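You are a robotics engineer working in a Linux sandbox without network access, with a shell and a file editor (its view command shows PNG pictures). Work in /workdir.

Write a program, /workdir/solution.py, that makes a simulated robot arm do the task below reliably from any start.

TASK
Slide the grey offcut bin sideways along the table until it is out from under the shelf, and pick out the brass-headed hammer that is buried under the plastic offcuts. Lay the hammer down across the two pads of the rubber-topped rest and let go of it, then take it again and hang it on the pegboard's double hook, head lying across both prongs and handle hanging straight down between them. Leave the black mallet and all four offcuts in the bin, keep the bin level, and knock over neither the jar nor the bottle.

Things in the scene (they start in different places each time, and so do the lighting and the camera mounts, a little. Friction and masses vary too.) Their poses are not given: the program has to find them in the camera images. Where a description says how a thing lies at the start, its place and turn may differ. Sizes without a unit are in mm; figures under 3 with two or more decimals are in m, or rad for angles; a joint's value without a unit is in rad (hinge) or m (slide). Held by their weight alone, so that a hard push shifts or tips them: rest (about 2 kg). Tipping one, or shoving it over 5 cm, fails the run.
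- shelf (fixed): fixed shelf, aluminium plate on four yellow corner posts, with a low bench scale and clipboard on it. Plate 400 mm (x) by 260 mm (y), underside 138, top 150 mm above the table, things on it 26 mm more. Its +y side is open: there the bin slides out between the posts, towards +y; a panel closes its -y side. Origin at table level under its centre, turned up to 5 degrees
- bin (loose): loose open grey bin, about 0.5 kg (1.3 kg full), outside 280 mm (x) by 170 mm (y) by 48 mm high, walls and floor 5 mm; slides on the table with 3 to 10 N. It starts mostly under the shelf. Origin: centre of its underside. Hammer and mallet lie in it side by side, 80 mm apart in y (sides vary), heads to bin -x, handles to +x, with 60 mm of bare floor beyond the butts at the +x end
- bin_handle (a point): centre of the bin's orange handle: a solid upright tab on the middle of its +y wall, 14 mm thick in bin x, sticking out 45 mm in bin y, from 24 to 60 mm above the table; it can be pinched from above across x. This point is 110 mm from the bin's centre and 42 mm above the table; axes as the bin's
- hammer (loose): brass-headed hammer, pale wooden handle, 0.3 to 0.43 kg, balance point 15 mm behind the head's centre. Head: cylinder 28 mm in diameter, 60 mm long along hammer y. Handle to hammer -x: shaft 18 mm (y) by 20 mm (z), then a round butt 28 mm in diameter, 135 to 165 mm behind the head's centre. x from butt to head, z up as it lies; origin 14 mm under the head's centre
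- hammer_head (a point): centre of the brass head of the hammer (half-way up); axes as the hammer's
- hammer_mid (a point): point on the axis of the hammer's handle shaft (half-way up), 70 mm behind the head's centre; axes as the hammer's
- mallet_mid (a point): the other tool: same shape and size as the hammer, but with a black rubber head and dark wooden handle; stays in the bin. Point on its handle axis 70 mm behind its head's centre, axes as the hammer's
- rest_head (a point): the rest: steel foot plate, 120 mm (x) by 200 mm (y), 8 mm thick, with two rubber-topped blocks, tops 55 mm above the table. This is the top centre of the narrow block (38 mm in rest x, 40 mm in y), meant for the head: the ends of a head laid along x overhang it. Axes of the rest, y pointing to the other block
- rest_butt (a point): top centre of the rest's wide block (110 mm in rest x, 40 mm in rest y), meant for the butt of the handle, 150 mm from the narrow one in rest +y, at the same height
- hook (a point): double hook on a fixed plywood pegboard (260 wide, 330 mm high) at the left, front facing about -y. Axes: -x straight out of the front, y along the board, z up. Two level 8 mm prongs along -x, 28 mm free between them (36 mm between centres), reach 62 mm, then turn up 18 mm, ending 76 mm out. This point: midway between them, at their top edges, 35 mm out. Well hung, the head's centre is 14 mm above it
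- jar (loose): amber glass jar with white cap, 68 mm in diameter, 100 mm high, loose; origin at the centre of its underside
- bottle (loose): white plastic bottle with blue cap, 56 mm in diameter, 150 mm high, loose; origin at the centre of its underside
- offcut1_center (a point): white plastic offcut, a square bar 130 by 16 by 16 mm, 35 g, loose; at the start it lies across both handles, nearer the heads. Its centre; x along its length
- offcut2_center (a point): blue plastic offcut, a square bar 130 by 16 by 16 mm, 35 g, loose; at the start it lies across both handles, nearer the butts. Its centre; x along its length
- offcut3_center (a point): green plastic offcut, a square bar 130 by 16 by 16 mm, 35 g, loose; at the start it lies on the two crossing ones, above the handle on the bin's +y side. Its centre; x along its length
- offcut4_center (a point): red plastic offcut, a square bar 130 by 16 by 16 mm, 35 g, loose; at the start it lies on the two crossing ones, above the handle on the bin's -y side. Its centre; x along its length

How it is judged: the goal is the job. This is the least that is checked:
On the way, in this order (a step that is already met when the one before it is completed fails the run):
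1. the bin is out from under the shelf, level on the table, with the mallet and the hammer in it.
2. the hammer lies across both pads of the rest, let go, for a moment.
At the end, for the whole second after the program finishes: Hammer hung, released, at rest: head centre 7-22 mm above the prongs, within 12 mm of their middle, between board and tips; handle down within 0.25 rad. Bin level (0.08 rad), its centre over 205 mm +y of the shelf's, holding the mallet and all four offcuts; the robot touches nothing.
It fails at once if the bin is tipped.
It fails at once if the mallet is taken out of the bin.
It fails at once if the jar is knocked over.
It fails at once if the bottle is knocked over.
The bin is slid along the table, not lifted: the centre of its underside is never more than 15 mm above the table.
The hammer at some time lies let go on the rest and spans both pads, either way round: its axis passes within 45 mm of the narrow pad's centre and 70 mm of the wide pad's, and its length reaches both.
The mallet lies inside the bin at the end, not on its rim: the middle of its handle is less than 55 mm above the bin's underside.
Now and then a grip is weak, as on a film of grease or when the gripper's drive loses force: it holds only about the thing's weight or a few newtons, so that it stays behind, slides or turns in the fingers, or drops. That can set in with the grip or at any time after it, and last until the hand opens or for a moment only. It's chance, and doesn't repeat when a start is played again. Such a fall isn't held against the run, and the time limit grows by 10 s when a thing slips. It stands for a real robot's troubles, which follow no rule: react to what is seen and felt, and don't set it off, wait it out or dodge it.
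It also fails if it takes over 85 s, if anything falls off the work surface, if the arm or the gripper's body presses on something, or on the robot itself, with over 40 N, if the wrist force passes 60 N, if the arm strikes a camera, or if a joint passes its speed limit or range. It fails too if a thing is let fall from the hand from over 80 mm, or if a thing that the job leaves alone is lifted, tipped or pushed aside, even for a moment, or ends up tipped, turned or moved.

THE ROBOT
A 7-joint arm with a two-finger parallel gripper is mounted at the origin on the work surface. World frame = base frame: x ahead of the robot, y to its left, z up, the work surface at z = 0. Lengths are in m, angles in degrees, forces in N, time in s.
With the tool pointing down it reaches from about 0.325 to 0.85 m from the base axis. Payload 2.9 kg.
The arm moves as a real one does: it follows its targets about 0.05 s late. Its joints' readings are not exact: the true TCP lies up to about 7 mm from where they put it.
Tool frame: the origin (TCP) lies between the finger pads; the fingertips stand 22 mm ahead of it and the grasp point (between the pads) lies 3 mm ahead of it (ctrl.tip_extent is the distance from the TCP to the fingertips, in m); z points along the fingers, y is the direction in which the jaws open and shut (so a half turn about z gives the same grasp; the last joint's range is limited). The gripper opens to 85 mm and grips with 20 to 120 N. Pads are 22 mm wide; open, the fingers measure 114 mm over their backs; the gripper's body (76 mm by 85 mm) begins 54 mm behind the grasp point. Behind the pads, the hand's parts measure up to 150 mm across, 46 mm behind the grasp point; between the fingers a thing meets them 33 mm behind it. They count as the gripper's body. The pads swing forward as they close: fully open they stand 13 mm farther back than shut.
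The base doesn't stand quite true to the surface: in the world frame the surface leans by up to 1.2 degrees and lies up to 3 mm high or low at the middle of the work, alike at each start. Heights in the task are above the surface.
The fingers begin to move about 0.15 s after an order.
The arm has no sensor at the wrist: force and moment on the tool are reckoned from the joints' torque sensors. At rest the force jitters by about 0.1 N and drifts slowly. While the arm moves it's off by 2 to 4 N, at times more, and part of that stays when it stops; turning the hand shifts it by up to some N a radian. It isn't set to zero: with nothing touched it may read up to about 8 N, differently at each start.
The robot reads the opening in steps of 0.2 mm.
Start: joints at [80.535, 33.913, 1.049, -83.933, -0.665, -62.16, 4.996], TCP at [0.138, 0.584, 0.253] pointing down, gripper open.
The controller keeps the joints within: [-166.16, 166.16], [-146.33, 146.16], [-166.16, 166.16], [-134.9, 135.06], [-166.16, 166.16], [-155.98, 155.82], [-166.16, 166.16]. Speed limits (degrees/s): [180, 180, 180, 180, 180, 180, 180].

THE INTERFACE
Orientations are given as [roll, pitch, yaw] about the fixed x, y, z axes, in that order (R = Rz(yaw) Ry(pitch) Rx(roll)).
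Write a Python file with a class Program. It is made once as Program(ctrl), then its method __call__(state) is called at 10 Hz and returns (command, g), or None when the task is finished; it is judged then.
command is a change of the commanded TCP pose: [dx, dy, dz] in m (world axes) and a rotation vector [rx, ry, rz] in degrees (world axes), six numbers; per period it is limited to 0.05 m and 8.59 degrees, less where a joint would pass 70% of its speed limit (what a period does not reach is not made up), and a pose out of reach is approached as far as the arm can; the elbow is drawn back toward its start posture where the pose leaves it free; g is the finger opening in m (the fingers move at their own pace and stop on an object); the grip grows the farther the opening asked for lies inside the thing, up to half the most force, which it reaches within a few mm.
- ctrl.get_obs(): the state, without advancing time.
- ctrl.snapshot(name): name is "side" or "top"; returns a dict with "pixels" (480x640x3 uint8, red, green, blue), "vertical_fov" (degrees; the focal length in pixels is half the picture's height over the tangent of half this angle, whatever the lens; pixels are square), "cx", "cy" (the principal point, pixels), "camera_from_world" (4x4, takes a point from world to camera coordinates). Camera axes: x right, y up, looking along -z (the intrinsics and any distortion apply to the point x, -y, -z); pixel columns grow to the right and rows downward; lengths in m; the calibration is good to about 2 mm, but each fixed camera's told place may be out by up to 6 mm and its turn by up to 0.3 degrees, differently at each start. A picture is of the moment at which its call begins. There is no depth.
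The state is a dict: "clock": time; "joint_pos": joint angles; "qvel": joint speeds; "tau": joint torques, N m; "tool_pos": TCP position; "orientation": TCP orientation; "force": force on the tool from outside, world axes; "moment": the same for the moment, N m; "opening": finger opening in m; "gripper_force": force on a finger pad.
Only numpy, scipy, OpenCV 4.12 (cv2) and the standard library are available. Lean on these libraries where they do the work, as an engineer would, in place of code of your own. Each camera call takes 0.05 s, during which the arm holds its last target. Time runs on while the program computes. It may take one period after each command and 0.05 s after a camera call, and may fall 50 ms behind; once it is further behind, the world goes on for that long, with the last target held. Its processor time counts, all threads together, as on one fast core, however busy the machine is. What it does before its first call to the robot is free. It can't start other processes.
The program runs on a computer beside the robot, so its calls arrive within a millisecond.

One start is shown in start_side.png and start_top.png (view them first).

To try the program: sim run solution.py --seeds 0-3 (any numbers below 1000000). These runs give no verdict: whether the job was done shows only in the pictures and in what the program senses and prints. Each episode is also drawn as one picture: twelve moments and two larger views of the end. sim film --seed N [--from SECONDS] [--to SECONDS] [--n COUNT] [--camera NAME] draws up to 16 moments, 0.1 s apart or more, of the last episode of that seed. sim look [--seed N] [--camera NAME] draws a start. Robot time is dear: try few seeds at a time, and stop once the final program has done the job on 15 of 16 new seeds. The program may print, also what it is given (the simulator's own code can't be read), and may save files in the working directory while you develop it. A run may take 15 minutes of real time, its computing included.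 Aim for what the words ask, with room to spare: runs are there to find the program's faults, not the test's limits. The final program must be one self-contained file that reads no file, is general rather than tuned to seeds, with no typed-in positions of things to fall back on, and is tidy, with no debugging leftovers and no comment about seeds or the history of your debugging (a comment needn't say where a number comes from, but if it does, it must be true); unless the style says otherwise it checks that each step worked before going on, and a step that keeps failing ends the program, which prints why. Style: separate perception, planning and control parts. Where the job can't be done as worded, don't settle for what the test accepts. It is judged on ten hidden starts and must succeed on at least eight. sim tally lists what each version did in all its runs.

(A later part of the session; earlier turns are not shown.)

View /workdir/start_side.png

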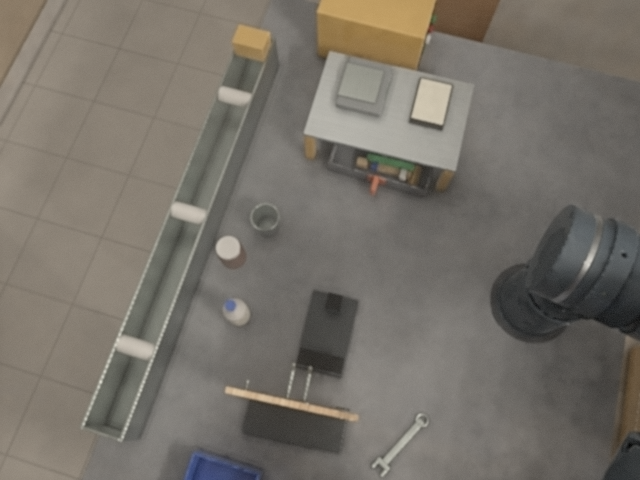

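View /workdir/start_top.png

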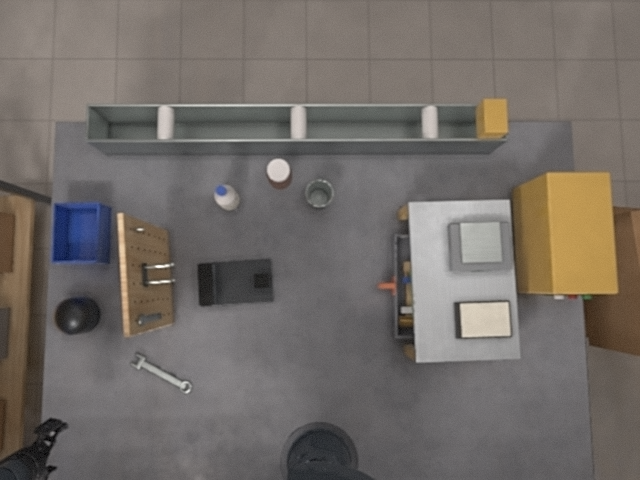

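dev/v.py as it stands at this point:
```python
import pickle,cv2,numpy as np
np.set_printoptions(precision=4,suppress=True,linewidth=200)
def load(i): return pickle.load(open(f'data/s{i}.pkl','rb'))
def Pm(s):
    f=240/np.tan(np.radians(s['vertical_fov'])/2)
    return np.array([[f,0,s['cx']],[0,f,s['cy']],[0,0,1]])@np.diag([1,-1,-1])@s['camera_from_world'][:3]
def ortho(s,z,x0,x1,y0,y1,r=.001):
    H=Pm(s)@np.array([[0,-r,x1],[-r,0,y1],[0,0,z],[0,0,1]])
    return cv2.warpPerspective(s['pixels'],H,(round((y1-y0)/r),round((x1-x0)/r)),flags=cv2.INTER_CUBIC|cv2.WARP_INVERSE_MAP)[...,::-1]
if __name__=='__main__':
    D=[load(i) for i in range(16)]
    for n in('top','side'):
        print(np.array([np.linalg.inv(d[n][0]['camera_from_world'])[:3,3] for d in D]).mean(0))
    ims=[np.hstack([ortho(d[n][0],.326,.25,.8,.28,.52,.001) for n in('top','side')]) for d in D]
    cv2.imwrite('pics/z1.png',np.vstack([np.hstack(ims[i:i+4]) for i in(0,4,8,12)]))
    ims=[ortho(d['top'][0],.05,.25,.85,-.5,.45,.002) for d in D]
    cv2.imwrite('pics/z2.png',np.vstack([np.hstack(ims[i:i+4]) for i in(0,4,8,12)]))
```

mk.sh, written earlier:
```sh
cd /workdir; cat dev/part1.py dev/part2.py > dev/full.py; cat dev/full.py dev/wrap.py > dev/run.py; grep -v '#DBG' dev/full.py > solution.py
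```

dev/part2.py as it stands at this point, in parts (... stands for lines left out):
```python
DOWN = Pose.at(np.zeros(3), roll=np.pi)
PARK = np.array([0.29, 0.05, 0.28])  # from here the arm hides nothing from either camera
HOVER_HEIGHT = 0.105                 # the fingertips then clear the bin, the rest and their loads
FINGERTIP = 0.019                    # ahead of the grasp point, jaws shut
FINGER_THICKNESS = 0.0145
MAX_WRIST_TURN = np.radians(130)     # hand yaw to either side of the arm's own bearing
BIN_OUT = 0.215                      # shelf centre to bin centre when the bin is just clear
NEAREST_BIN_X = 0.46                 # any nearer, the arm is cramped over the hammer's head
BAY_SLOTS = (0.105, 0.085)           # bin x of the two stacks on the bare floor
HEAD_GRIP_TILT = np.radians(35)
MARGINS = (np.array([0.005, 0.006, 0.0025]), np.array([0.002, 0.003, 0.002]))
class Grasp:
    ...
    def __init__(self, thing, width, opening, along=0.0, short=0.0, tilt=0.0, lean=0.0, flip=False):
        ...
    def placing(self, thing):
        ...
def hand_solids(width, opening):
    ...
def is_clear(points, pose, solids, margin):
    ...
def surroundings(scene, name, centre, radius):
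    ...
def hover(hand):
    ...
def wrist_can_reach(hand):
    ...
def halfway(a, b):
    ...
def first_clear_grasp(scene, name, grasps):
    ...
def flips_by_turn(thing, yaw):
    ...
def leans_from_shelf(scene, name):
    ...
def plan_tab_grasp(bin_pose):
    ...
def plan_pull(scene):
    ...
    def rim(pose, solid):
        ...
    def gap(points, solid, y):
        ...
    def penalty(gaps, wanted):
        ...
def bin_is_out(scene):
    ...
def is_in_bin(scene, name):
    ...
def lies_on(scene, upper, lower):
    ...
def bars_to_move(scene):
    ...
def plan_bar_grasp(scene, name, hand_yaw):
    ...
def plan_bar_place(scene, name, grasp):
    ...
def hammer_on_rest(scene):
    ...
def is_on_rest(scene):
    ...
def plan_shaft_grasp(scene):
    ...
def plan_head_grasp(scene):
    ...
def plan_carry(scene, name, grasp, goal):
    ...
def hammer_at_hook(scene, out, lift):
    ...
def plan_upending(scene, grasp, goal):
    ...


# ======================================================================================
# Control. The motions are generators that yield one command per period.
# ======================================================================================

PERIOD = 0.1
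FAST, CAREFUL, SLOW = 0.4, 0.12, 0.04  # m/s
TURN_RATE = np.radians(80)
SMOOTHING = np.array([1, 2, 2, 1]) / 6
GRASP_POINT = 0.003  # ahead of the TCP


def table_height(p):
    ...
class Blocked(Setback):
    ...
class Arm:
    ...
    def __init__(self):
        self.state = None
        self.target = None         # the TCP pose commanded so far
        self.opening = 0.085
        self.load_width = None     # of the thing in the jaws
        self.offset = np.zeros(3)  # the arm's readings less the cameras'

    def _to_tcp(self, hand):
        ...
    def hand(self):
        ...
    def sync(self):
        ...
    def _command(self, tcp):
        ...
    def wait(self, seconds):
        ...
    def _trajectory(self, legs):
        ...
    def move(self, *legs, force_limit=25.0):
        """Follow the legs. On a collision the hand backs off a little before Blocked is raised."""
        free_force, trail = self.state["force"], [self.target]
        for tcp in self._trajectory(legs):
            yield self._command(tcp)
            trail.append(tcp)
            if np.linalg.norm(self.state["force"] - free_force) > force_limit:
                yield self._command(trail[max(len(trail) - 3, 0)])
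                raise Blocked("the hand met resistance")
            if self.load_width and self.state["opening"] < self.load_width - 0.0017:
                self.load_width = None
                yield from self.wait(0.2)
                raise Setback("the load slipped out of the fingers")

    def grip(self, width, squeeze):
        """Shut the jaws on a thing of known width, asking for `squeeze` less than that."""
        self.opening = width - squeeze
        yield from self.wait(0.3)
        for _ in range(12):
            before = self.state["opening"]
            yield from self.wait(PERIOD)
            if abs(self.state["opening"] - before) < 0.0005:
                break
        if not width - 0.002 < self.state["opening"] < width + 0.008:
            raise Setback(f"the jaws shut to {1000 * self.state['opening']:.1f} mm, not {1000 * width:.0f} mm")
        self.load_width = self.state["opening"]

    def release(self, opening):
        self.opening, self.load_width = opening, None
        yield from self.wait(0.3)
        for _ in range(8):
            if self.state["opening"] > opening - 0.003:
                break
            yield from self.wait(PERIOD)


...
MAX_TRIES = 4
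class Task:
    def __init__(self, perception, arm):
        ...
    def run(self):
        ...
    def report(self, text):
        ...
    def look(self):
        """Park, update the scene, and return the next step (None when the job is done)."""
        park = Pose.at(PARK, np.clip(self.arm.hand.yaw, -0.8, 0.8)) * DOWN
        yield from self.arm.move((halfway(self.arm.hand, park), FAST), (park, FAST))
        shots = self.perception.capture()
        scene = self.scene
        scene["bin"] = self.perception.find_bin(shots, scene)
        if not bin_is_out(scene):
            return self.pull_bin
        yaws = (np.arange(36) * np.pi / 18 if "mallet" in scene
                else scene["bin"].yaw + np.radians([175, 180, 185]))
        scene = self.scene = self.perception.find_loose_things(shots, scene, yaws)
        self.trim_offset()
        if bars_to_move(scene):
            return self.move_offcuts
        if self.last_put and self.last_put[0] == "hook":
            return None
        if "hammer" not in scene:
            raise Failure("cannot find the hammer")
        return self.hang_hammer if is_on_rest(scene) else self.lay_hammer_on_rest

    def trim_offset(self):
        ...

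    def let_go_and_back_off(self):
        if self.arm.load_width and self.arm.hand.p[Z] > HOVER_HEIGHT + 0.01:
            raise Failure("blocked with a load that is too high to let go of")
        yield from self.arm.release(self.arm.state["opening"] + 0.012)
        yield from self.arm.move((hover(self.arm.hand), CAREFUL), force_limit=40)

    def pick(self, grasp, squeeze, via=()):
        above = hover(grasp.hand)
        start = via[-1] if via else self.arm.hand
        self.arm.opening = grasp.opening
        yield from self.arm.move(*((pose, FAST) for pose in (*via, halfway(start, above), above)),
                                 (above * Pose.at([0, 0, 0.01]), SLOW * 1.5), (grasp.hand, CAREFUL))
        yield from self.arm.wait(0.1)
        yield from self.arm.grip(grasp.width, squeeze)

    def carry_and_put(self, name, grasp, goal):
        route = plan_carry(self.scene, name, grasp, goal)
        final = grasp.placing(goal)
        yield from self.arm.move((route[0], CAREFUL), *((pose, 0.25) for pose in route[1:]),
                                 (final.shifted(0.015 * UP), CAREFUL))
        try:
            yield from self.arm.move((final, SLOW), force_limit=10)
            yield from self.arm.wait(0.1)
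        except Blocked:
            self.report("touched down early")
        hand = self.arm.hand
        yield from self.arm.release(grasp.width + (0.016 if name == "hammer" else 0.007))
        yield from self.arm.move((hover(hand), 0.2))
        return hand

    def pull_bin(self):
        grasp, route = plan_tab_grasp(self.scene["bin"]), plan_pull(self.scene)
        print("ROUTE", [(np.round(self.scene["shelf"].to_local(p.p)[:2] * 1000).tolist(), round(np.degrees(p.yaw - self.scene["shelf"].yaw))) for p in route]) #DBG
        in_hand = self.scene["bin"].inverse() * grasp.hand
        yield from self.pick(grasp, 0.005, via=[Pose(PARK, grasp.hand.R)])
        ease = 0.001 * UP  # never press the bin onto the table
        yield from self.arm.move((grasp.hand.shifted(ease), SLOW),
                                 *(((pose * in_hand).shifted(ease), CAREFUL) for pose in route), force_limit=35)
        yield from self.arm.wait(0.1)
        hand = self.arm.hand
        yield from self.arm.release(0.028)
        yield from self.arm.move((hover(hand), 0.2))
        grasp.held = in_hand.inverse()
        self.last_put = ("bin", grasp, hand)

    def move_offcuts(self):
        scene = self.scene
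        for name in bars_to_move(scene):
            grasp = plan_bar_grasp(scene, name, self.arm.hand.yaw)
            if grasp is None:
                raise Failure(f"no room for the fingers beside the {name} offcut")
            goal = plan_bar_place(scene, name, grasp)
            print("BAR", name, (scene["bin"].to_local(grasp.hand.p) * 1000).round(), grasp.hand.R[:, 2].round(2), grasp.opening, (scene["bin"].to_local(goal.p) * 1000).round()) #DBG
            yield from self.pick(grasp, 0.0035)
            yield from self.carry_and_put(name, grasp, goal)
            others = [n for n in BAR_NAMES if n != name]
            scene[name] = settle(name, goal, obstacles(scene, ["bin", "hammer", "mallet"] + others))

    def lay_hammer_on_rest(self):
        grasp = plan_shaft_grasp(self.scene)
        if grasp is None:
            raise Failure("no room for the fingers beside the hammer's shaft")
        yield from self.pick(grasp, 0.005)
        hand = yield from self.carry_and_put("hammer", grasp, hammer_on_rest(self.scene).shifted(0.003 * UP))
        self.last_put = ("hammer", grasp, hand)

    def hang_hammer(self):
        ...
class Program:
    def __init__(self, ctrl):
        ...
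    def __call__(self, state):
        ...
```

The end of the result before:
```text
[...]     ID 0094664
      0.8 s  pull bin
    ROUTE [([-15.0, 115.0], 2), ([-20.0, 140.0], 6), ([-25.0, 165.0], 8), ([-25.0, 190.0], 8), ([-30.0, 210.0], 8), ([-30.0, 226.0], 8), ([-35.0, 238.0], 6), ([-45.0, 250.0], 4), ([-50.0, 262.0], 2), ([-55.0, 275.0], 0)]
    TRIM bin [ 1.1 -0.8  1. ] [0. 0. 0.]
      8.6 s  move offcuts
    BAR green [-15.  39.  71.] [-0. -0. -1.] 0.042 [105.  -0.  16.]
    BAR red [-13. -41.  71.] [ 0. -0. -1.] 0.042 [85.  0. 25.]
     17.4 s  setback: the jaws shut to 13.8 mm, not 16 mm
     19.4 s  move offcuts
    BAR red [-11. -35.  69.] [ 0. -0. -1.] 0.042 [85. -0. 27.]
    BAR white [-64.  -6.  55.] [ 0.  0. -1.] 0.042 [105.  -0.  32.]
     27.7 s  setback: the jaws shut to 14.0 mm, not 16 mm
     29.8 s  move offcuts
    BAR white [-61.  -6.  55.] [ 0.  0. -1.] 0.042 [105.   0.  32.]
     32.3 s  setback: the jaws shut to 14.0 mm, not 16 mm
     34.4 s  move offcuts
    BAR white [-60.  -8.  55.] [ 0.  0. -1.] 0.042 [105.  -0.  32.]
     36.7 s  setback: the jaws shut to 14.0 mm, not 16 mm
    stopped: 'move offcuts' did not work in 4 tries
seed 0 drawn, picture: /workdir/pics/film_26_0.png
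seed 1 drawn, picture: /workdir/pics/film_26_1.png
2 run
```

```bash
cd /workdir; cat > dev/lg.py <<'E'
import pickle,sys,numpy as np
np.set_printoptions(precision=1,suppress=True,linewidth=200)
d=pickle.load(open('data/r_%s.pkl'%sys.argv[1],'rb'))
for l in d['log']:
    if float(sys.argv[2])<=l['clock']<=float(sys.argv[3]): print('%.1f'%l['clock'],l['tool_pos']*1000,(l['tool_pos']-l['cp'])*1000,l['orientation'],'F',l['force'],'g %.1f %.1f %.0fN'%(l['g']*1000,l['opening']*1000,l['gripper_force']),l['joint_pos'].round() if len(sys.argv)>4 else '')
E
python3 dev/lg.py 1645083 9.5 18
cat > dev/sn.py <<'E'
import sys,pickle; sys.path.insert(0,'dev')
from v import *
d=pickle.load(open('data/r_%s.pkl'%sys.argv[1],'rb')); o=[]
b=d['snaps'][-1]['scene']['bin'][0]
for s in d['snaps'][1:]:
    o.append(np.vstack([ortho(k,.04,b[0]-.18,b[0]+.18,b[1]-.12,b[1]+.16,.0008) for k in s['shots']]))
cv2.imwrite('pics/z1.png',np.hstack(o))
E
python3 dev/sn.py 1645083
```

View /workdir/pics/z1.png

```text
9.6 [358.6 -39.8 185.1] [-38.8  32.5  31.3] [-179.9    1.5   15.5] F [ 6.  -3.4 -3.3] g 42.0 41.9 0N 
9.7 [378.  -61.5 162.9] [-37.7  31.7  30.3] [180.    1.5   7.9] F [ 6.6 -4.7 -2.7] g 42.0 41.9 0N 
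9.8 [397.  -82.8 140.7] [-32.6  26.2  25.5] [179.9   1.5   0.5] F [ 7.1 -5.1 -3.1] g 42.0 41.9 0N 
9.9 [ 413.  -101.8  119.8] [-23.8  15.5  17.2] [179.7   1.6  -5.8] F [ 6.6 -6.4 -3.5] g 42.0 41.9 0N 
10.0 [ 423.5 -114.4  103.4] [-15.4   5.2  10.4] [179.6   1.7 -10. ] F [ 7.4 -9.1 -3.9] g 42.0 41.9 0N 
10.1 [ 429.3 -119.3   92.7] [-9.6  0.3  9.4] [179.6   1.5 -11.8] F [ 8.6 -6.5 -2.9] g 42.0 41.9 0N 
10.2 [ 437.  -119.4   86.9] [-1.9  0.2 12.8] [179.8   0.6 -12.1] F [ 7.8 -6.7 -2.4] g 42.0 41.9 0N 
10.3 [ 444.1 -119.    80.8] [ 5.2  0.6 12.5] [179.9  -0.3 -12. ] F [ 8.2 -7.2 -2. ] g 42.0 41.9 0N 
10.4 [ 442.7 -118.3   72.4] [3.8 1.3 6. ] [-180.    -0.2  -12.3] F [ 7.  -7.3 -2.1] g 42.0 41.9 0N 
10.5 [ 440.6 -117.9   67.1] [1.7 1.7 0.7] [-179.9   -0.   -12.6] F [ 7.5 -5.4 -4.1] g 42.0 41.9 0N 
10.6 [ 440.1 -119.1   66.1] [ 1.2  0.5 -0.4] [180.    0.  -12.5] F [ 7.4 -6.  -2.3] g 12.5 41.9 0N 
10.7 [ 438.7 -119.4   64.5] [-0.2  0.3 -1.9] [179.9   0.3 -12.4] F [ 8.1 -6.9 -2.4] g 12.5 41.9 0N 
10.8 [ 437.7 -119.4   63.4] [-1.2  0.2 -3. ] [179.8   0.4 -12.4] F [ 6.8 -6.3 -2.4] g 12.5 36.1 0N 
10.9 [ 438.2 -119.5   64.3] [-0.7  0.1 -2.1] [179.8   0.3 -12.4] F [ 6.9 -5.9 -2. ] g 12.5 21.1 0N 
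11.0 [ 439.2 -119.6   65.8] [ 0.3 -0.  -0.7] [179.9   0.1 -12.4] F [ 7.4 -5.9 -3.9] g 12.5 14.2 59N 
11.1 [ 439.8 -119.6   66.7] [ 0.9 -0.  -1.7] [179.9   0.  -12.4] F [ 7.4 -6.5 -3.7] g 12.5 14.2 59N 
11.2 [ 439.8 -119.7   67.4] [ 0.8 -0.1 -6.9] [179.9   0.  -12.4] F [ 6.5 -6.3 -4.9] g 12.5 15.1 29N 
11.3 [ 441.  -120.7   70.6] [  2.   -1.  -13.5] [179.8  -0.2 -12.4] F [ 5.5 -6.8 -4.5] g 12.5 15.7 7N 
11.4 [ 442.5 -121.3   78.2] [  2.4  -2.3 -16.4] [179.8  -0.5 -12.4] F [ 7.4 -6.7 -4.3] g 12.5 15.7 6N 
11.5 [ 439.7 -119.5   88.6] [ -4.9  -2.5 -13.3] [-179.9   -0.   -12.9] F [ 8.7 -7.2 -4. ] g 12.5 15.9 6N 
11.6 [ 438.6 -118.6   99.2] [-14.4  -5.7  -5.9] [-180.     0.1  -15. ] F [ 5.7 -6.8 -2.9] g 12.5 15.9 6N 
11.7 [ 445.6 -116.9  106.3] [-18.6  -9.4   0.9] [179.9  -0.  -18.9] F [ 5.7 -7.7 -4.1] g 12.5 15.9 6N 
11.8 [ 458.6 -112.7  112.6] [-17.6 -10.9   7.6] [-179.9   -0.6  -25.3] F [ 5.5 -9.1 -0.8] g 12.5 15.9 6N 
11.9 [ 470.3 -106.5  112. ] [-17.9 -10.3   7.5] [-179.8   -0.5  -32.9] F [ 5.6 -8.8 -3.6] g 12.5 15.9 6N 
12.0 [ 481.8 -100.5  110.1] [-18.2  -8.5   6.2] [-179.9   -0.3  -40.7] F [ 5.7 -9.7 -4.4] g 12.5 15.9 6N 
12.1 [493.4 -95.3 109.1] [-18.1  -5.    5.7] [-179.9   -0.2  -48.5] F [ 5.  -9.4 -3.8] g 12.5 15.9 6N 
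12.2 [505.  -92.1 108.5] [-17.6  -1.3   5.6] [-179.9   -0.1  -56.3] F [  3.4 -10.3  -3.5] g 12.5 15.9 6N 
12.3 [516.3 -91.5 108. ] [-17.4   0.7   5.6] [-179.9   -0.1  -64.2] F [  1.8 -10.6  -3.8] g 12.5 15.9 6N 
12.4 [527.2 -92.9 107.4] [-17.6   0.8   5.6] [-179.9   -0.1  -72.1] F [  2.  -12.1  -2.9] g 12.5 15.9 6N 
12.5 [538.1 -94.8 106.8] [-16.4   0.2   7. ] [-179.9   -0.1  -80. ] F [  0.7 -12.9  -3.3] g 12.5 15.9 6N 
12.6 [549.  -95.7 105.7] [-11.9   0.1  11.1] [-179.9   -0.1  -87.2] F [ -0.3 -12.2  -3.6] g 12.5 15.9 6N 
12.7 [558.  -95.1 102.4] [-5.7  1.1 16.8] [-179.9   -0.1  -92.7] F [  0.9 -12.8  -3.2] g 12.5 15.9 6N 
12.8 [561.2 -95.7  97. ] [-2.9  0.5 22.7] [180.   -0.2 -95.9] F [  0.5 -12.1  -1.9] g 12.5 15.9 6N 
12.9 [562.1 -93.9  87.1] [-2.   2.3 24.6] [179.8   0.2 -97.4] F [ -2.1 -13.1  -2.9] g 12.5 15.9 6N 
13.0 [569.3 -94.   75.1] [ 5.1  2.2 22.4] [-179.6    0.1  -97.3] F [  0.4 -13.2  -2.4] g 12.5 15.9 6N 
13.1 [567.6 -94.7  60.9] [ 3.5  1.5 14.1] [-179.9    0.1  -97.4] F [  0.  -12.3  -2.9] g 12.5 15.9 6N 
13.2 [564.9 -95.7  49.9] [0.8 0.5 5.1] [179.8   0.  -97.5] F [ -0.9 -12.3  -4. ] g 12.5 15.9 6N 
13.3 [564.5 -96.3  45.2] [ 0.4 -0.1  1. ] [179.8  -0.  -97.5] F [ -1.6 -13.4  -4.1] g 12.5 15.9 6N 
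13.4 [563.7 -96.8  42.2] [-0.4 -0.6 -0.2] [179.6  -0.1 -97.5] F [ -1.5 -13.1  -2.5] g 12.5 15.9 6N 
13.5 [562.2 -96.6  39. ] [-1.9 -0.3 -0.2] [179.4  -0.2 -97.5] F [ -2.5 -11.8  -3.4] g 12.5 15.9 6N 
13.6 [563.2 -96.5  38. ] [-0.9 -0.3  2.6] [179.6  -0.1 -97.5] F [ -1.6 -12.3  -3.2] g 12.5 15.9 6N 
13.7 [564.6 -96.5  36.5] [ 0.4 -0.3  4.2] [179.8  -0.1 -97.5] F [ -1.2 -13.6  -3.4] g 12.5 15.9 6N 
13.8 [564.9 -96.4  33.6] [ 0.7 -0.2  3.2] [179.8  -0.1 -97.5] F [ -0.1 -12.7  -3.9] g 12.5 15.9 6N 
13.9 [564.7 -96.3  31. ] [ 0.6 -0.1  1.1] [179.8  -0.  -97.5] F [ -1.  -12.4  -2.4] g 12.5 15.9 6N 
14.0 [564.7 -96.4  29.9] [ 0.6 -0.1  0. ] [179.8  -0.1 -97.5] F [ -2.3 -12.   -2.6] g 12.5 15.9 6N 
14.1 [565.1 -96.4  30.1] [ 0.9 -0.2  0.3] [179.9  -0.  -97.5] F [ -1.9 -11.5  -2.9] g 23.0 15.9 6N 
14.2 [565.4 -96.4  30.7] [ 1.3 -0.2  0.9] [179.9  -0.  -97.5] F [ -1.6 -11.9  -2.9] g 23.0 15.9 6N 
14.3 [565.5 -96.3  30.8] [ 1.4 -0.1  1. ] [179.9  -0.  -97.5] F [ -1.8 -12.1  -2.3] g 23.0 21.5 0N 
14.4 [565.4 -96.3  30.7] [ 1.3 -0.1 -2.1] [179.9  -0.  -97.5] F [ -1.7 -12.2  -2.6] g 23.0 23.1 0N 
14.5 [564.9 -96.3  31.1] [  0.7  -0.1 -10.6] [179.9  -0.  -97.5] F [ -1.7 -12.9  -3.6] g 23.0 23.1 0N 
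14.6 [566.2 -97.   35.6] [  2.1  -0.8 -20.8] [-179.9   -0.1  -97.5] F [ -2.3 -13.1  -5.3] g 23.0 23.1 0N 
14.7 [567.1 -97.4  47.7] [  3.   -1.2 -26.5] [-179.7   -0.2  -97.5] F [ -0.6 -12.3  -4.8] g 23.0 23.1 0N 
14.8 [566.6 -97.   66. ] [  2.5  -0.8 -23. ] [-179.8   -0.   -97.5] F [ -0.4 -12.8  -4.3] g 23.0 23.1 0N 
14.9 [566.6 -97.1  84.9] [  2.5  -0.8 -13. ] [-179.7    0.   -97.6] F [ -0.9 -13.   -2.2] g 23.0 23.1 0N 
15.0 [565.9 -97.7  98.2] [ 1.8 -1.5 -2.6] [-179.7   -0.   -97.6] F [ -1.4 -12.   -2.3] g 23.0 23.1 0N 
15.1 [565.8 -97.5 103.7] [ 3.3 -2.1  2.8] [-179.8   -0.1  -97.5] F [ -1.7 -13.9  -2.1] g 42.0 23.1 0N 
15.2 [566.2 -94.8 102.8] [ 8.8 -1.9  1.5] [-180.    -0.   -96.9] F [ -0.6 -13.6  -3.1] g 42.0 23.1 0N 
15.3 [558.6 -92.8 100.2] [ 9.7 -4.2 -1.5] [179.2   0.  -94.2] F [ -0.6 -13.3  -3.5] g 42.0 28.9 0N 
15.4 [550.7 -89.7  99.6] [12.  -6.2 -2.5] [179.    0.1 -88.9] F [  1.1 -13.5  -3.5] g 42.0 41.7 0N 
15.5 [541.7 -85.1 100.9] [13.1 -6.7 -1.8] [179.2   0.2 -81.7] F [  1.  -12.6  -2.9] g 42.0 41.9 0N 
15.6 [531.5 -80.  102.5] [13.1 -6.6 -0.7] [179.3   0.2 -73.8] F [  3.5 -13.1  -2.9] g 42.0 41.9 0N 
15.7 [521.6 -75.2 103.6] [13.4 -6.9 -0.1] [179.3   0.3 -65.9] F [  4.5 -11.7  -3.6] g 42.0 41.9 0N 
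15.8 [511.6 -70.3 104.3] [13.5 -7.1  0.1] [179.4   0.3 -58. ] F [  4.9 -10.6  -4.1] g 42.0 41.9 0N 
15.9 [501.5 -65.5 104.9] [13.5 -7.3  0.1] [179.4   0.4 -50.2] F [ 4.9 -9.9 -2.8] g 42.0 41.9 0N 
16.0 [491.4 -60.6 105.6] [13.6 -7.5  0.3] [179.5   0.4 -42.3] F [  6.2 -10.   -2.5] g 42.0 41.9 0N 
16.1 [481.4 -55.7 106.3] [13.8 -7.7  0.4] [179.5   0.4 -34.4] F [ 6.5 -8.8 -3.5] g 42.0 41.9 0N 
16.2 [471.4 -50.8 106.9] [13.5 -7.8  0.8] [179.6   0.4 -26.5] F [ 7.  -8.3 -3.4] g 42.0 41.9 0N 
16.3 [461.5 -46.  107.6] [11.3 -6.8  2.5] [179.6   0.4 -18.8] F [ 6.3 -7.5 -2.9] g 42.0 41.9 0N 
16.4 [452.7 -41.7 107.9] [ 6.8 -4.6  6.5] [179.7   0.4 -12.1] F [ 6.8 -6.7 -3.3] g 42.0 41.9 0N 
16.5 [446.8 -38.7 106.5] [ 2.2 -2.3 12.2] [179.7   0.3  -7.5] F [ 7.7 -5.6 -2.2] g 42.0 41.9 0N 
16.6 [445.7 -38.8 103.6] [ 1.1 -2.4 19.3] [179.8  -0.   -5.5] F [ 6.  -6.3 -2.5] g 42.0 41.9 0N 
16.7 [450.2 -36.7  96.5] [ 5.6 -0.3 21.6] [180.   -0.7  -4.5] F [ 7.4 -4.5 -2.1] g 42.0 41.9 0N 
16.8 [447.8 -37.8  83. ] [ 3.2 -1.3 14. ] [179.9  -0.3  -4.5] F [ 7.5 -5.2 -3.8] g 42.0 41.9 0N 
16.9 [444.2 -37.2  70.9] [-0.4 -0.7  3.9] [179.9   0.3  -4.6] F [ 7.7 -5.  -3.3] g 42.0 41.9 0N 
17.0 [441.8 -36.7  65.5] [-2.8 -0.2 -1.5] [179.9   0.5  -4.6] F [ 6.9 -6.6 -4.2] g 42.0 41.9 0N 
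17.1 [440.7 -36.6  65.5] [-3.9 -0.1 -1.5] [179.8   0.5  -4.6] F [ 7.9 -5.5 -2.2] g 12.5 41.9 0N 
17.2 [442.1 -36.5  66.3] [-2.5 -0.1 -0.7] [179.9   0.3  -4.6] F [ 7.1 -5.7 -3.1] g 12.5 41.9 0N 
17.3 [445.  -36.3  67.6] [0.4 0.1 0.5] [179.9  -0.   -4.7] F [ 7.2 -6.1 -3.6] g 12.5 36.1 0N 
17.4 [446.4 -36.4  68.4] [1.8 0.1 1.4] [179.9  -0.2  -4.7] F [ 7.  -6.3 -3.5] g 12.5 21.1 0N 
17.5 [447.2 -36.4  68.9] [2.6 0.  1.8] [179.9  -0.4  -4.7] F [ 5.2 -6.3  4.2] g 12.5 13.8 59N 
17.6 [447.4 -36.4  68.7] [2.8 0.  1.7] [179.9  -0.4  -4.7] F [ 2.6 -5.  13.1] g 25.8 13.8 60N 
17.7 [447.5 -36.5  68.7] [ 3.  -0.1  1.7] [179.9  -0.4  -4.7] F [ 1.9 -5.2 13.7] g 25.8 13.8 60N 
17.8 [448.1 -36.5  68.4] [ 3.6 -0.   1.4] [179.9  -0.5  -4.7] F [ 5.9 -5.8 -3.5] g 25.8 19.8 0N 
17.9 [448.3 -36.3  68.1] [ 3.7  0.2 -0.6] [180.   -0.5  -4.7] F [ 6.3 -5.3 -3.4] g 25.8 25.8 0N 
18.0 [447.4 -36.3  68.1] [ 2.8  0.1 -5.6] [179.9  -0.3  -4.7] F [ 7.1 -5.8 -2.7] g 25.8 25.8 0N
```

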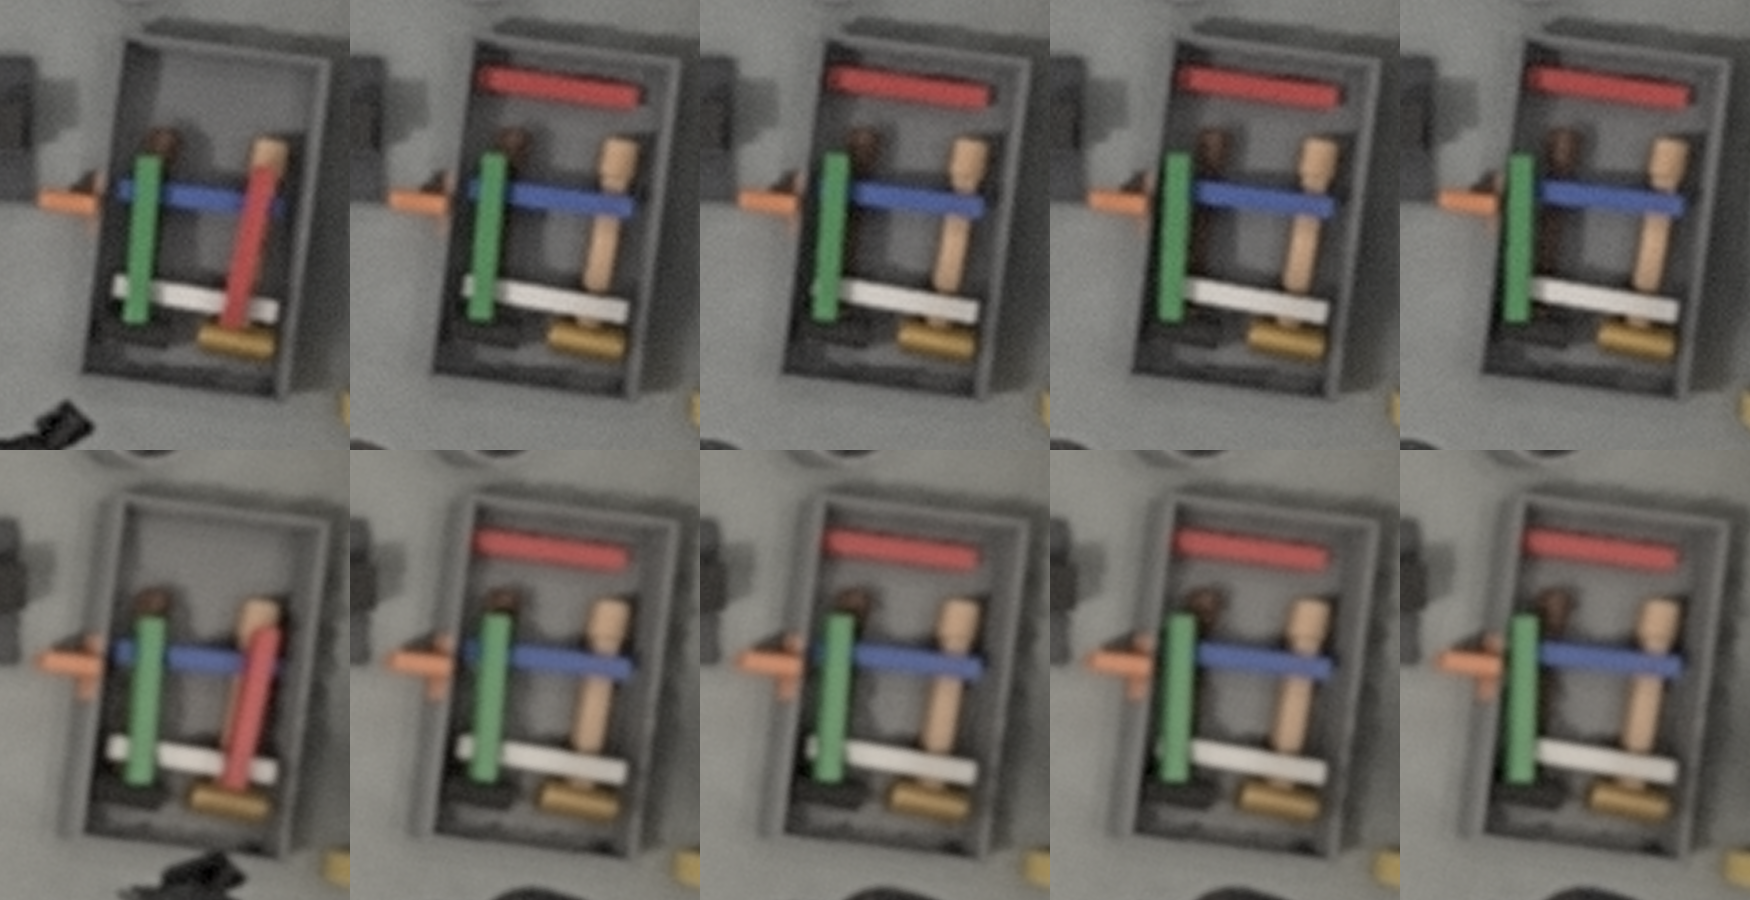

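```bash
cd /workdir; python3 - <<'E'
s=open('dev/part2.py').read()
s=s.replace('''            if self.load_width and self.state["opening"] < self.load_width - 0.0017:
                self.load_width = None''','''            if self.holding and self.jaws_empty():
                self.holding = False''')
a=s.index("    def grip(self"); b=s.index("    def release")
s=s[:a]+'''    def jaws_empty(self):
        return self.state["opening"] < self.opening + 0.001 and self.state["gripper_force"] < 1

    def grip(self, width):
        """Shut the jaws firmly on a thing of known width."""
        self.opening = width - 0.007
        yield from self.wait(0.3)
        for _ in range(12):
            before = self.state["opening"]
            yield from self.wait(PERIOD)
            if abs(self.state["opening"] - before) < 0.0005:
                break
        if self.jaws_empty() or self.state["opening"] > width + 0.008:
            raise Setback(f"the jaws shut to {1000 * self.state['opening']:.1f} mm, not {1000 * width:.0f} mm")
        self.holding = True

    def ease_grip(self, width):
        """Hold lightly, so that the load gives way in the jaws if it touches down early."""
        self.opening, self.holding = width - 0.001, False

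'''+s[b:]
s=s.replace("self.opening, self.load_width = opening, None","self.opening, self.holding = opening, False")
s=s.replace("self.load_width = None     # of the thing in the jaws","self.holding = False")
s=s.replace("self.arm.load_width and","self.arm.holding and")
s=s.replace("def pick(self, grasp, squeeze, via=())","def pick(self, grasp, via=())").replace("grasp.width, squeeze)","grasp.width)").replace("self.pick(grasp, 0.005","self.pick(grasp").replace("self.pick(grasp, 0.0035","self.pick(grasp")
s=s.replace('''(above * Pose.at([0, 0, 0.01]), SLOW * 1.5), (grasp.hand, CAREFUL))
        yield from self.arm.wait(0.1)
''','''(above * Pose.at([0, 0, 0.01]), 0.06),
                                 (grasp.hand * Pose.at([0, 0, -0.008]), CAREFUL), (grasp.hand, CREEP))
''')
s=s.replace("FAST, CAREFUL, SLOW = 0.4, 0.12, 0.04","FAST, CAREFUL, SLOW, CREEP = 0.4, 0.11, 0.04, 0.02")
s=s.replace('''                                 (final.shifted(0.015 * UP), CAREFUL))
        try:
            yield from self.arm.move((final, SLOW), force_limit=10)
            yield from self.arm.wait(0.1)
''','''                                 (final.shifted(0.018 * UP), CAREFUL))
        self.arm.ease_grip(grasp.width)
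        try:
            yield from self.arm.move((final, SLOW), force_limit=10)
''')
s=s.replace("self.offset = np.zeros(3) ","self.offset = np.array([-0.001, -0.004, 0.0]) ")
s=s.replace('''        self.trim_offset()
''','''        self.trim_offset()
        print("   SEEN", {n: (scene["bin"].to_local(scene[n].p) * 1000).round().tolist() + [round(np.degrees(wrap(scene[n].yaw - scene["bin"].yaw)))] for n in COLOURS if n in scene}, "shelf", (scene["shelf"].to_local(scene["bin"].p) * 1000).round(), "rest", "hammer" in scene and (scene["rest"].to_local(scene["hammer"].p) * 1000).round()) #DBG
''')
open('dev/part2.py','w').write(s)
E
sh dev/mk.sh; sim run dev/run.py --seeds 0-2
```

```text
seed 0: ran (36.09 s, 0.79 s of it while the program computed)
  peaks (forces smoothed over 0.04 s; joint_speed as a share of its limit): {'wrist_N': 11.92, 'joint_speed': 0.5}
  printed:
    ID 1645083
      0.8 s  pull bin
    ROUTE [([5.0, 115.0], 0), ([0.0, 140.0], -2), ([-5.0, 165.0], -4), ([-10.0, 190.0], -6), ([-25.0, 210.0], -6), ([-40.0, 226.0], -4), ([-45.0, 238.0], -4), ([-45.0, 250.0], -2), ([-45.0, 262.0], -2)]
    TRIM bin [0.2 0.6 1. ] [-1. -4.  0.]
       SEEN {'hammer': [-92.0, -43.0, 19.0, 177], 'white': [-63.0, -4.0, 37.0, 88], 'blue': [18.0, 4.0, 37.0, 91], 'green': [-22.0, 44.0, 53.0, -177], 'red': [-15.0, -39.0, 53.0, 175]} shelf [-46. 261.   0.] rest [-171. -193.   19.]
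      8.9 s  move offcuts
    BAR red [-15. -39.  71.] [ 0.  0. -1.] 0.042 [105.   0.  16.]
    BAR green [-22.  44.  71.] [ 0.  0. -1.] 0.042 [85.  0. 25.]
    BAR white [-63.  -4.  55.] [ 0. -0. -1.] 0.042 [105.   0.  32.]
    BAR blue [18.  4. 53.] [ 0. -0. -1.] 0.042 [85.  0. 43.]
       SEEN {'hammer': [-92.0, -44.0, 19.0, 177], 'white': [111.0, -2.0, 13.0, 91], 'blue': [90.0, -9.0, 13.0, 90]} shelf [-46. 261.   0.] rest [-171. -195.   19.]
     34.1 s  lay hammer on rest
    stopped: no room for the fingers beside the hammer's shaft
seed 1: ran (60.72 s, 1.12 s of it while the program computed)
  peaks (forces smoothed over 0.04 s; joint_speed as a share of its limit): {'wrist_N': 35.63, 'joint_speed': 0.7}
  printed:
    ID 0094664
      0.8 s  pull bin
    ROUTE [([-15.0, 115.0], 2), ([-20.0, 140.0], 6), ([-25.0, 165.0], 8), ([-25.0, 190.0], 8), ([-30.0, 210.0], 8), ([-30.0, 226.0], 8), ([-35.0, 238.0], 6), ([-45.0, 250.0], 4), ([-50.0, 262.0], 2), ([-55.0, 275.0], 0)]
    TRIM bin [2.7 1.1 1. ] [-1. -4.  0.]
       SEEN {'hammer': [-93.0, 37.0, 19.0, -180], 'white': [-64.0, -5.0, 37.0, 91], 'blue': [18.0, -1.0, 37.0, 94], 'green': [-16.0, 39.0, 53.0, -5], 'red': [-13.0, -41.0, 53.0, 2]} shelf [-58. 274.   0.] rest [-136. -151.   19.]
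      9.0 s  move offcuts
    BAR green [-16.  39.  71.] [-0. -0. -1.] 0.042 [105.  -0.  16.]
    BAR red [-13. -41.  71.] [ 0. -0. -1.] 0.042 [85. -0. 25.]
    BAR white [-64.  -5.  55.] [ 0.  0. -1.] 0.042 [105.  -0.  32.]
    BAR blue [18. -1. 53.] [ 0.  0. -1.] 0.042 [85. -0. 43.]
       SEEN {'hammer': [-94.0, 37.0, 19.0, -179], 'white': [112.0, -5.0, 13.0, 89], 'blue': [93.0, -2.0, 13.0, 88], 'green': [115.0, 6.0, 29.0, 89], 'red': [76.0, 4.0, 31.0, 86]} shelf [-59. 274.   0.] rest [-137. -151.   19.]
     34.1 s  lay hammer on rest
     37.2 s  setback: the hand met resistance
       SEEN {'hammer': [-94.0, 40.0, 19.0, -178], 'white': [111.0, -1.0, 13.0, 89], 'blue': [93.0, -1.0, 13.0, 88], 'red': [76.0, 5.0, 30.0, 87]} shelf [-58. 274.   0.] rest [-138. -148.   19.]
     39.4 s  lay hammer on rest
    TRIM hammer [-2.4 -3.4  3. ] [ 1.8 -3.8  0. ]
       SEEN {'hammer': [72.0, 164.0, 69.0, -98], 'white': [112.0, -1.0, 13.0, 89], 'blue': [93.0, -2.0, 13.0, 88], 'red': [76.0, 3.0, 30.0, 86]} shelf [-59. 274.   0.] rest [ 3.  4. 69.]
     47.3 s  hang hammer
       SEEN {'white': [111.0, -1.0, 13.0, 89], 'blue': [93.0, -2.0, 13.0, 88], 'red': [76.0, 2.0, 30.0, 86]} shelf [-58. 274.   0.] rest False
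     59.2 s  done: the hammer hangs on the hook and the offcuts are in the bin
seed 2: stopped at 68.58 s: the force at the wrist passed 60 N (68.58 s, 1.48 s of it while the program computed)
  peaks (forces smoothed over 0.04 s; joint_speed as a share of its limit): {'wrist_N': 60.38, 'joint_speed': 0.7}
  printed:
    ID 0134889
      0.9 s  pull bin
    ROUTE [([5.0, 115.0], -2), ([0.0, 140.0], -2), ([-5.0, 165.0], -2), ([-10.0, 190.0], -2), ([-15.0, 210.0], -2), ([-15.0, 226.0], -2), ([-15.0, 238.0], -2), ([-15.0, 250.0], -2), ([-15.0, 262.0], -2), ([-15.0, 275.0], 0)]
    TRIM bin [-11.5  12.8   1. ] [-1. -4.  0.]
       SEEN {'hammer': [-95.0, -40.0, 19.0, 180], 'white': [-62.0, -2.0, 37.0, 90], 'blue': [20.0, 6.0, 37.0, 89], 'green': [-13.0, 39.0, 53.0, 175], 'red': [-24.0, -45.0, 53.0, 2]} shelf [ -5. 263.   0.] rest [ -29. -194.   19.]
      9.4 s  move offcuts
    BAR red [-24. -45.  71.] [-0. -0. -1.] 0.042 [105.  -0.  16.]
    BAR green [-13.  39.  71.] [ 0.  0. -1.] 0.042 [85.  0. 25.]
    BAR white [-62.  -2.  55.] [ 0. -0. -1.] 0.042 [105.  -0.  32.]
    BAR blue [20.  6. 53.] [ 0. -0. -1.] 0.042 [85.  0. 43.]
       SEEN {'hammer': [-95.0, -40.0, 19.0, 179], 'white': [114.0, -4.0, 13.0, 89], 'blue': [92.0, -3.0, 13.0, 87]} shelf [  3. 263.   0.] rest [ -21. -194.   19.]
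     34.9 s  lay hammer on rest
    TRIM hammer [-11.8   8.1   3. ] [-1. -4.  0.]
       SEEN {'hammer': [-77.0, 148.0, 69.0, -85], 'white': [114.0, -4.0, 13.0, 89], 'blue': [92.0, -4.0, 13.0, 87]} shelf [  3. 263.   0.] rest [12. -8. 69.]
     43.1 s  lay hammer on rest
    TRIM hammer [1.6 1.2 3. ] [-12.8  -4.    0. ]
       SEEN {'hammer': [-91.0, 154.0, 69.0, -86], 'white': [114.0, -4.0, 13.0, 89], 'blue': [92.0, -4.0, 13.0, 87]} shelf [  3. 263.   0.] rest [-2. -1. 69.]
     50.4 s  hang hammer
     53.3 s  setback: the hand met resistance
       SEEN {'hammer': [-88.0, 154.0, 69.0, -82], 'white': [114.0, -4.0, 13.0, 89], 'blue': [92.0, -4.0, 13.0, 87]} shelf [  3. 263.   0.] rest [ 1. -1. 69.]
     56.2 s  hang hammer
     58.2 s  setback: the hand met resistance
       SEEN {'hammer': [-91.0, 155.0, 69.0, -84], 'white': [114.0, -4.0, 13.0, 89], 'blue': [92.0, -4.0, 13.0, 88]} shelf [  3. 264.   0.] rest [-2. -0. 69.]
     61.1 s  hang hammer
     63.1 s  setback: the hand met resistance
       SEEN {'hammer': [-91.0, 155.0, 69.0, -84], 'white': [114.0, -4.0, 13.0, 89], 'blue': [92.0, -3.0, 13.0, 87]} shelf [  3. 263.   0.] rest [-1. -0. 69.]
     66.0 s  hang hammer
seed 0 drawn, picture: /workdir/pics/film_29_0.png
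seed 1 drawn, picture: /workdir/pics/film_29_1.png
seed 2 drawn, picture: /workdir/pics/film_29_2.png
3 run
```

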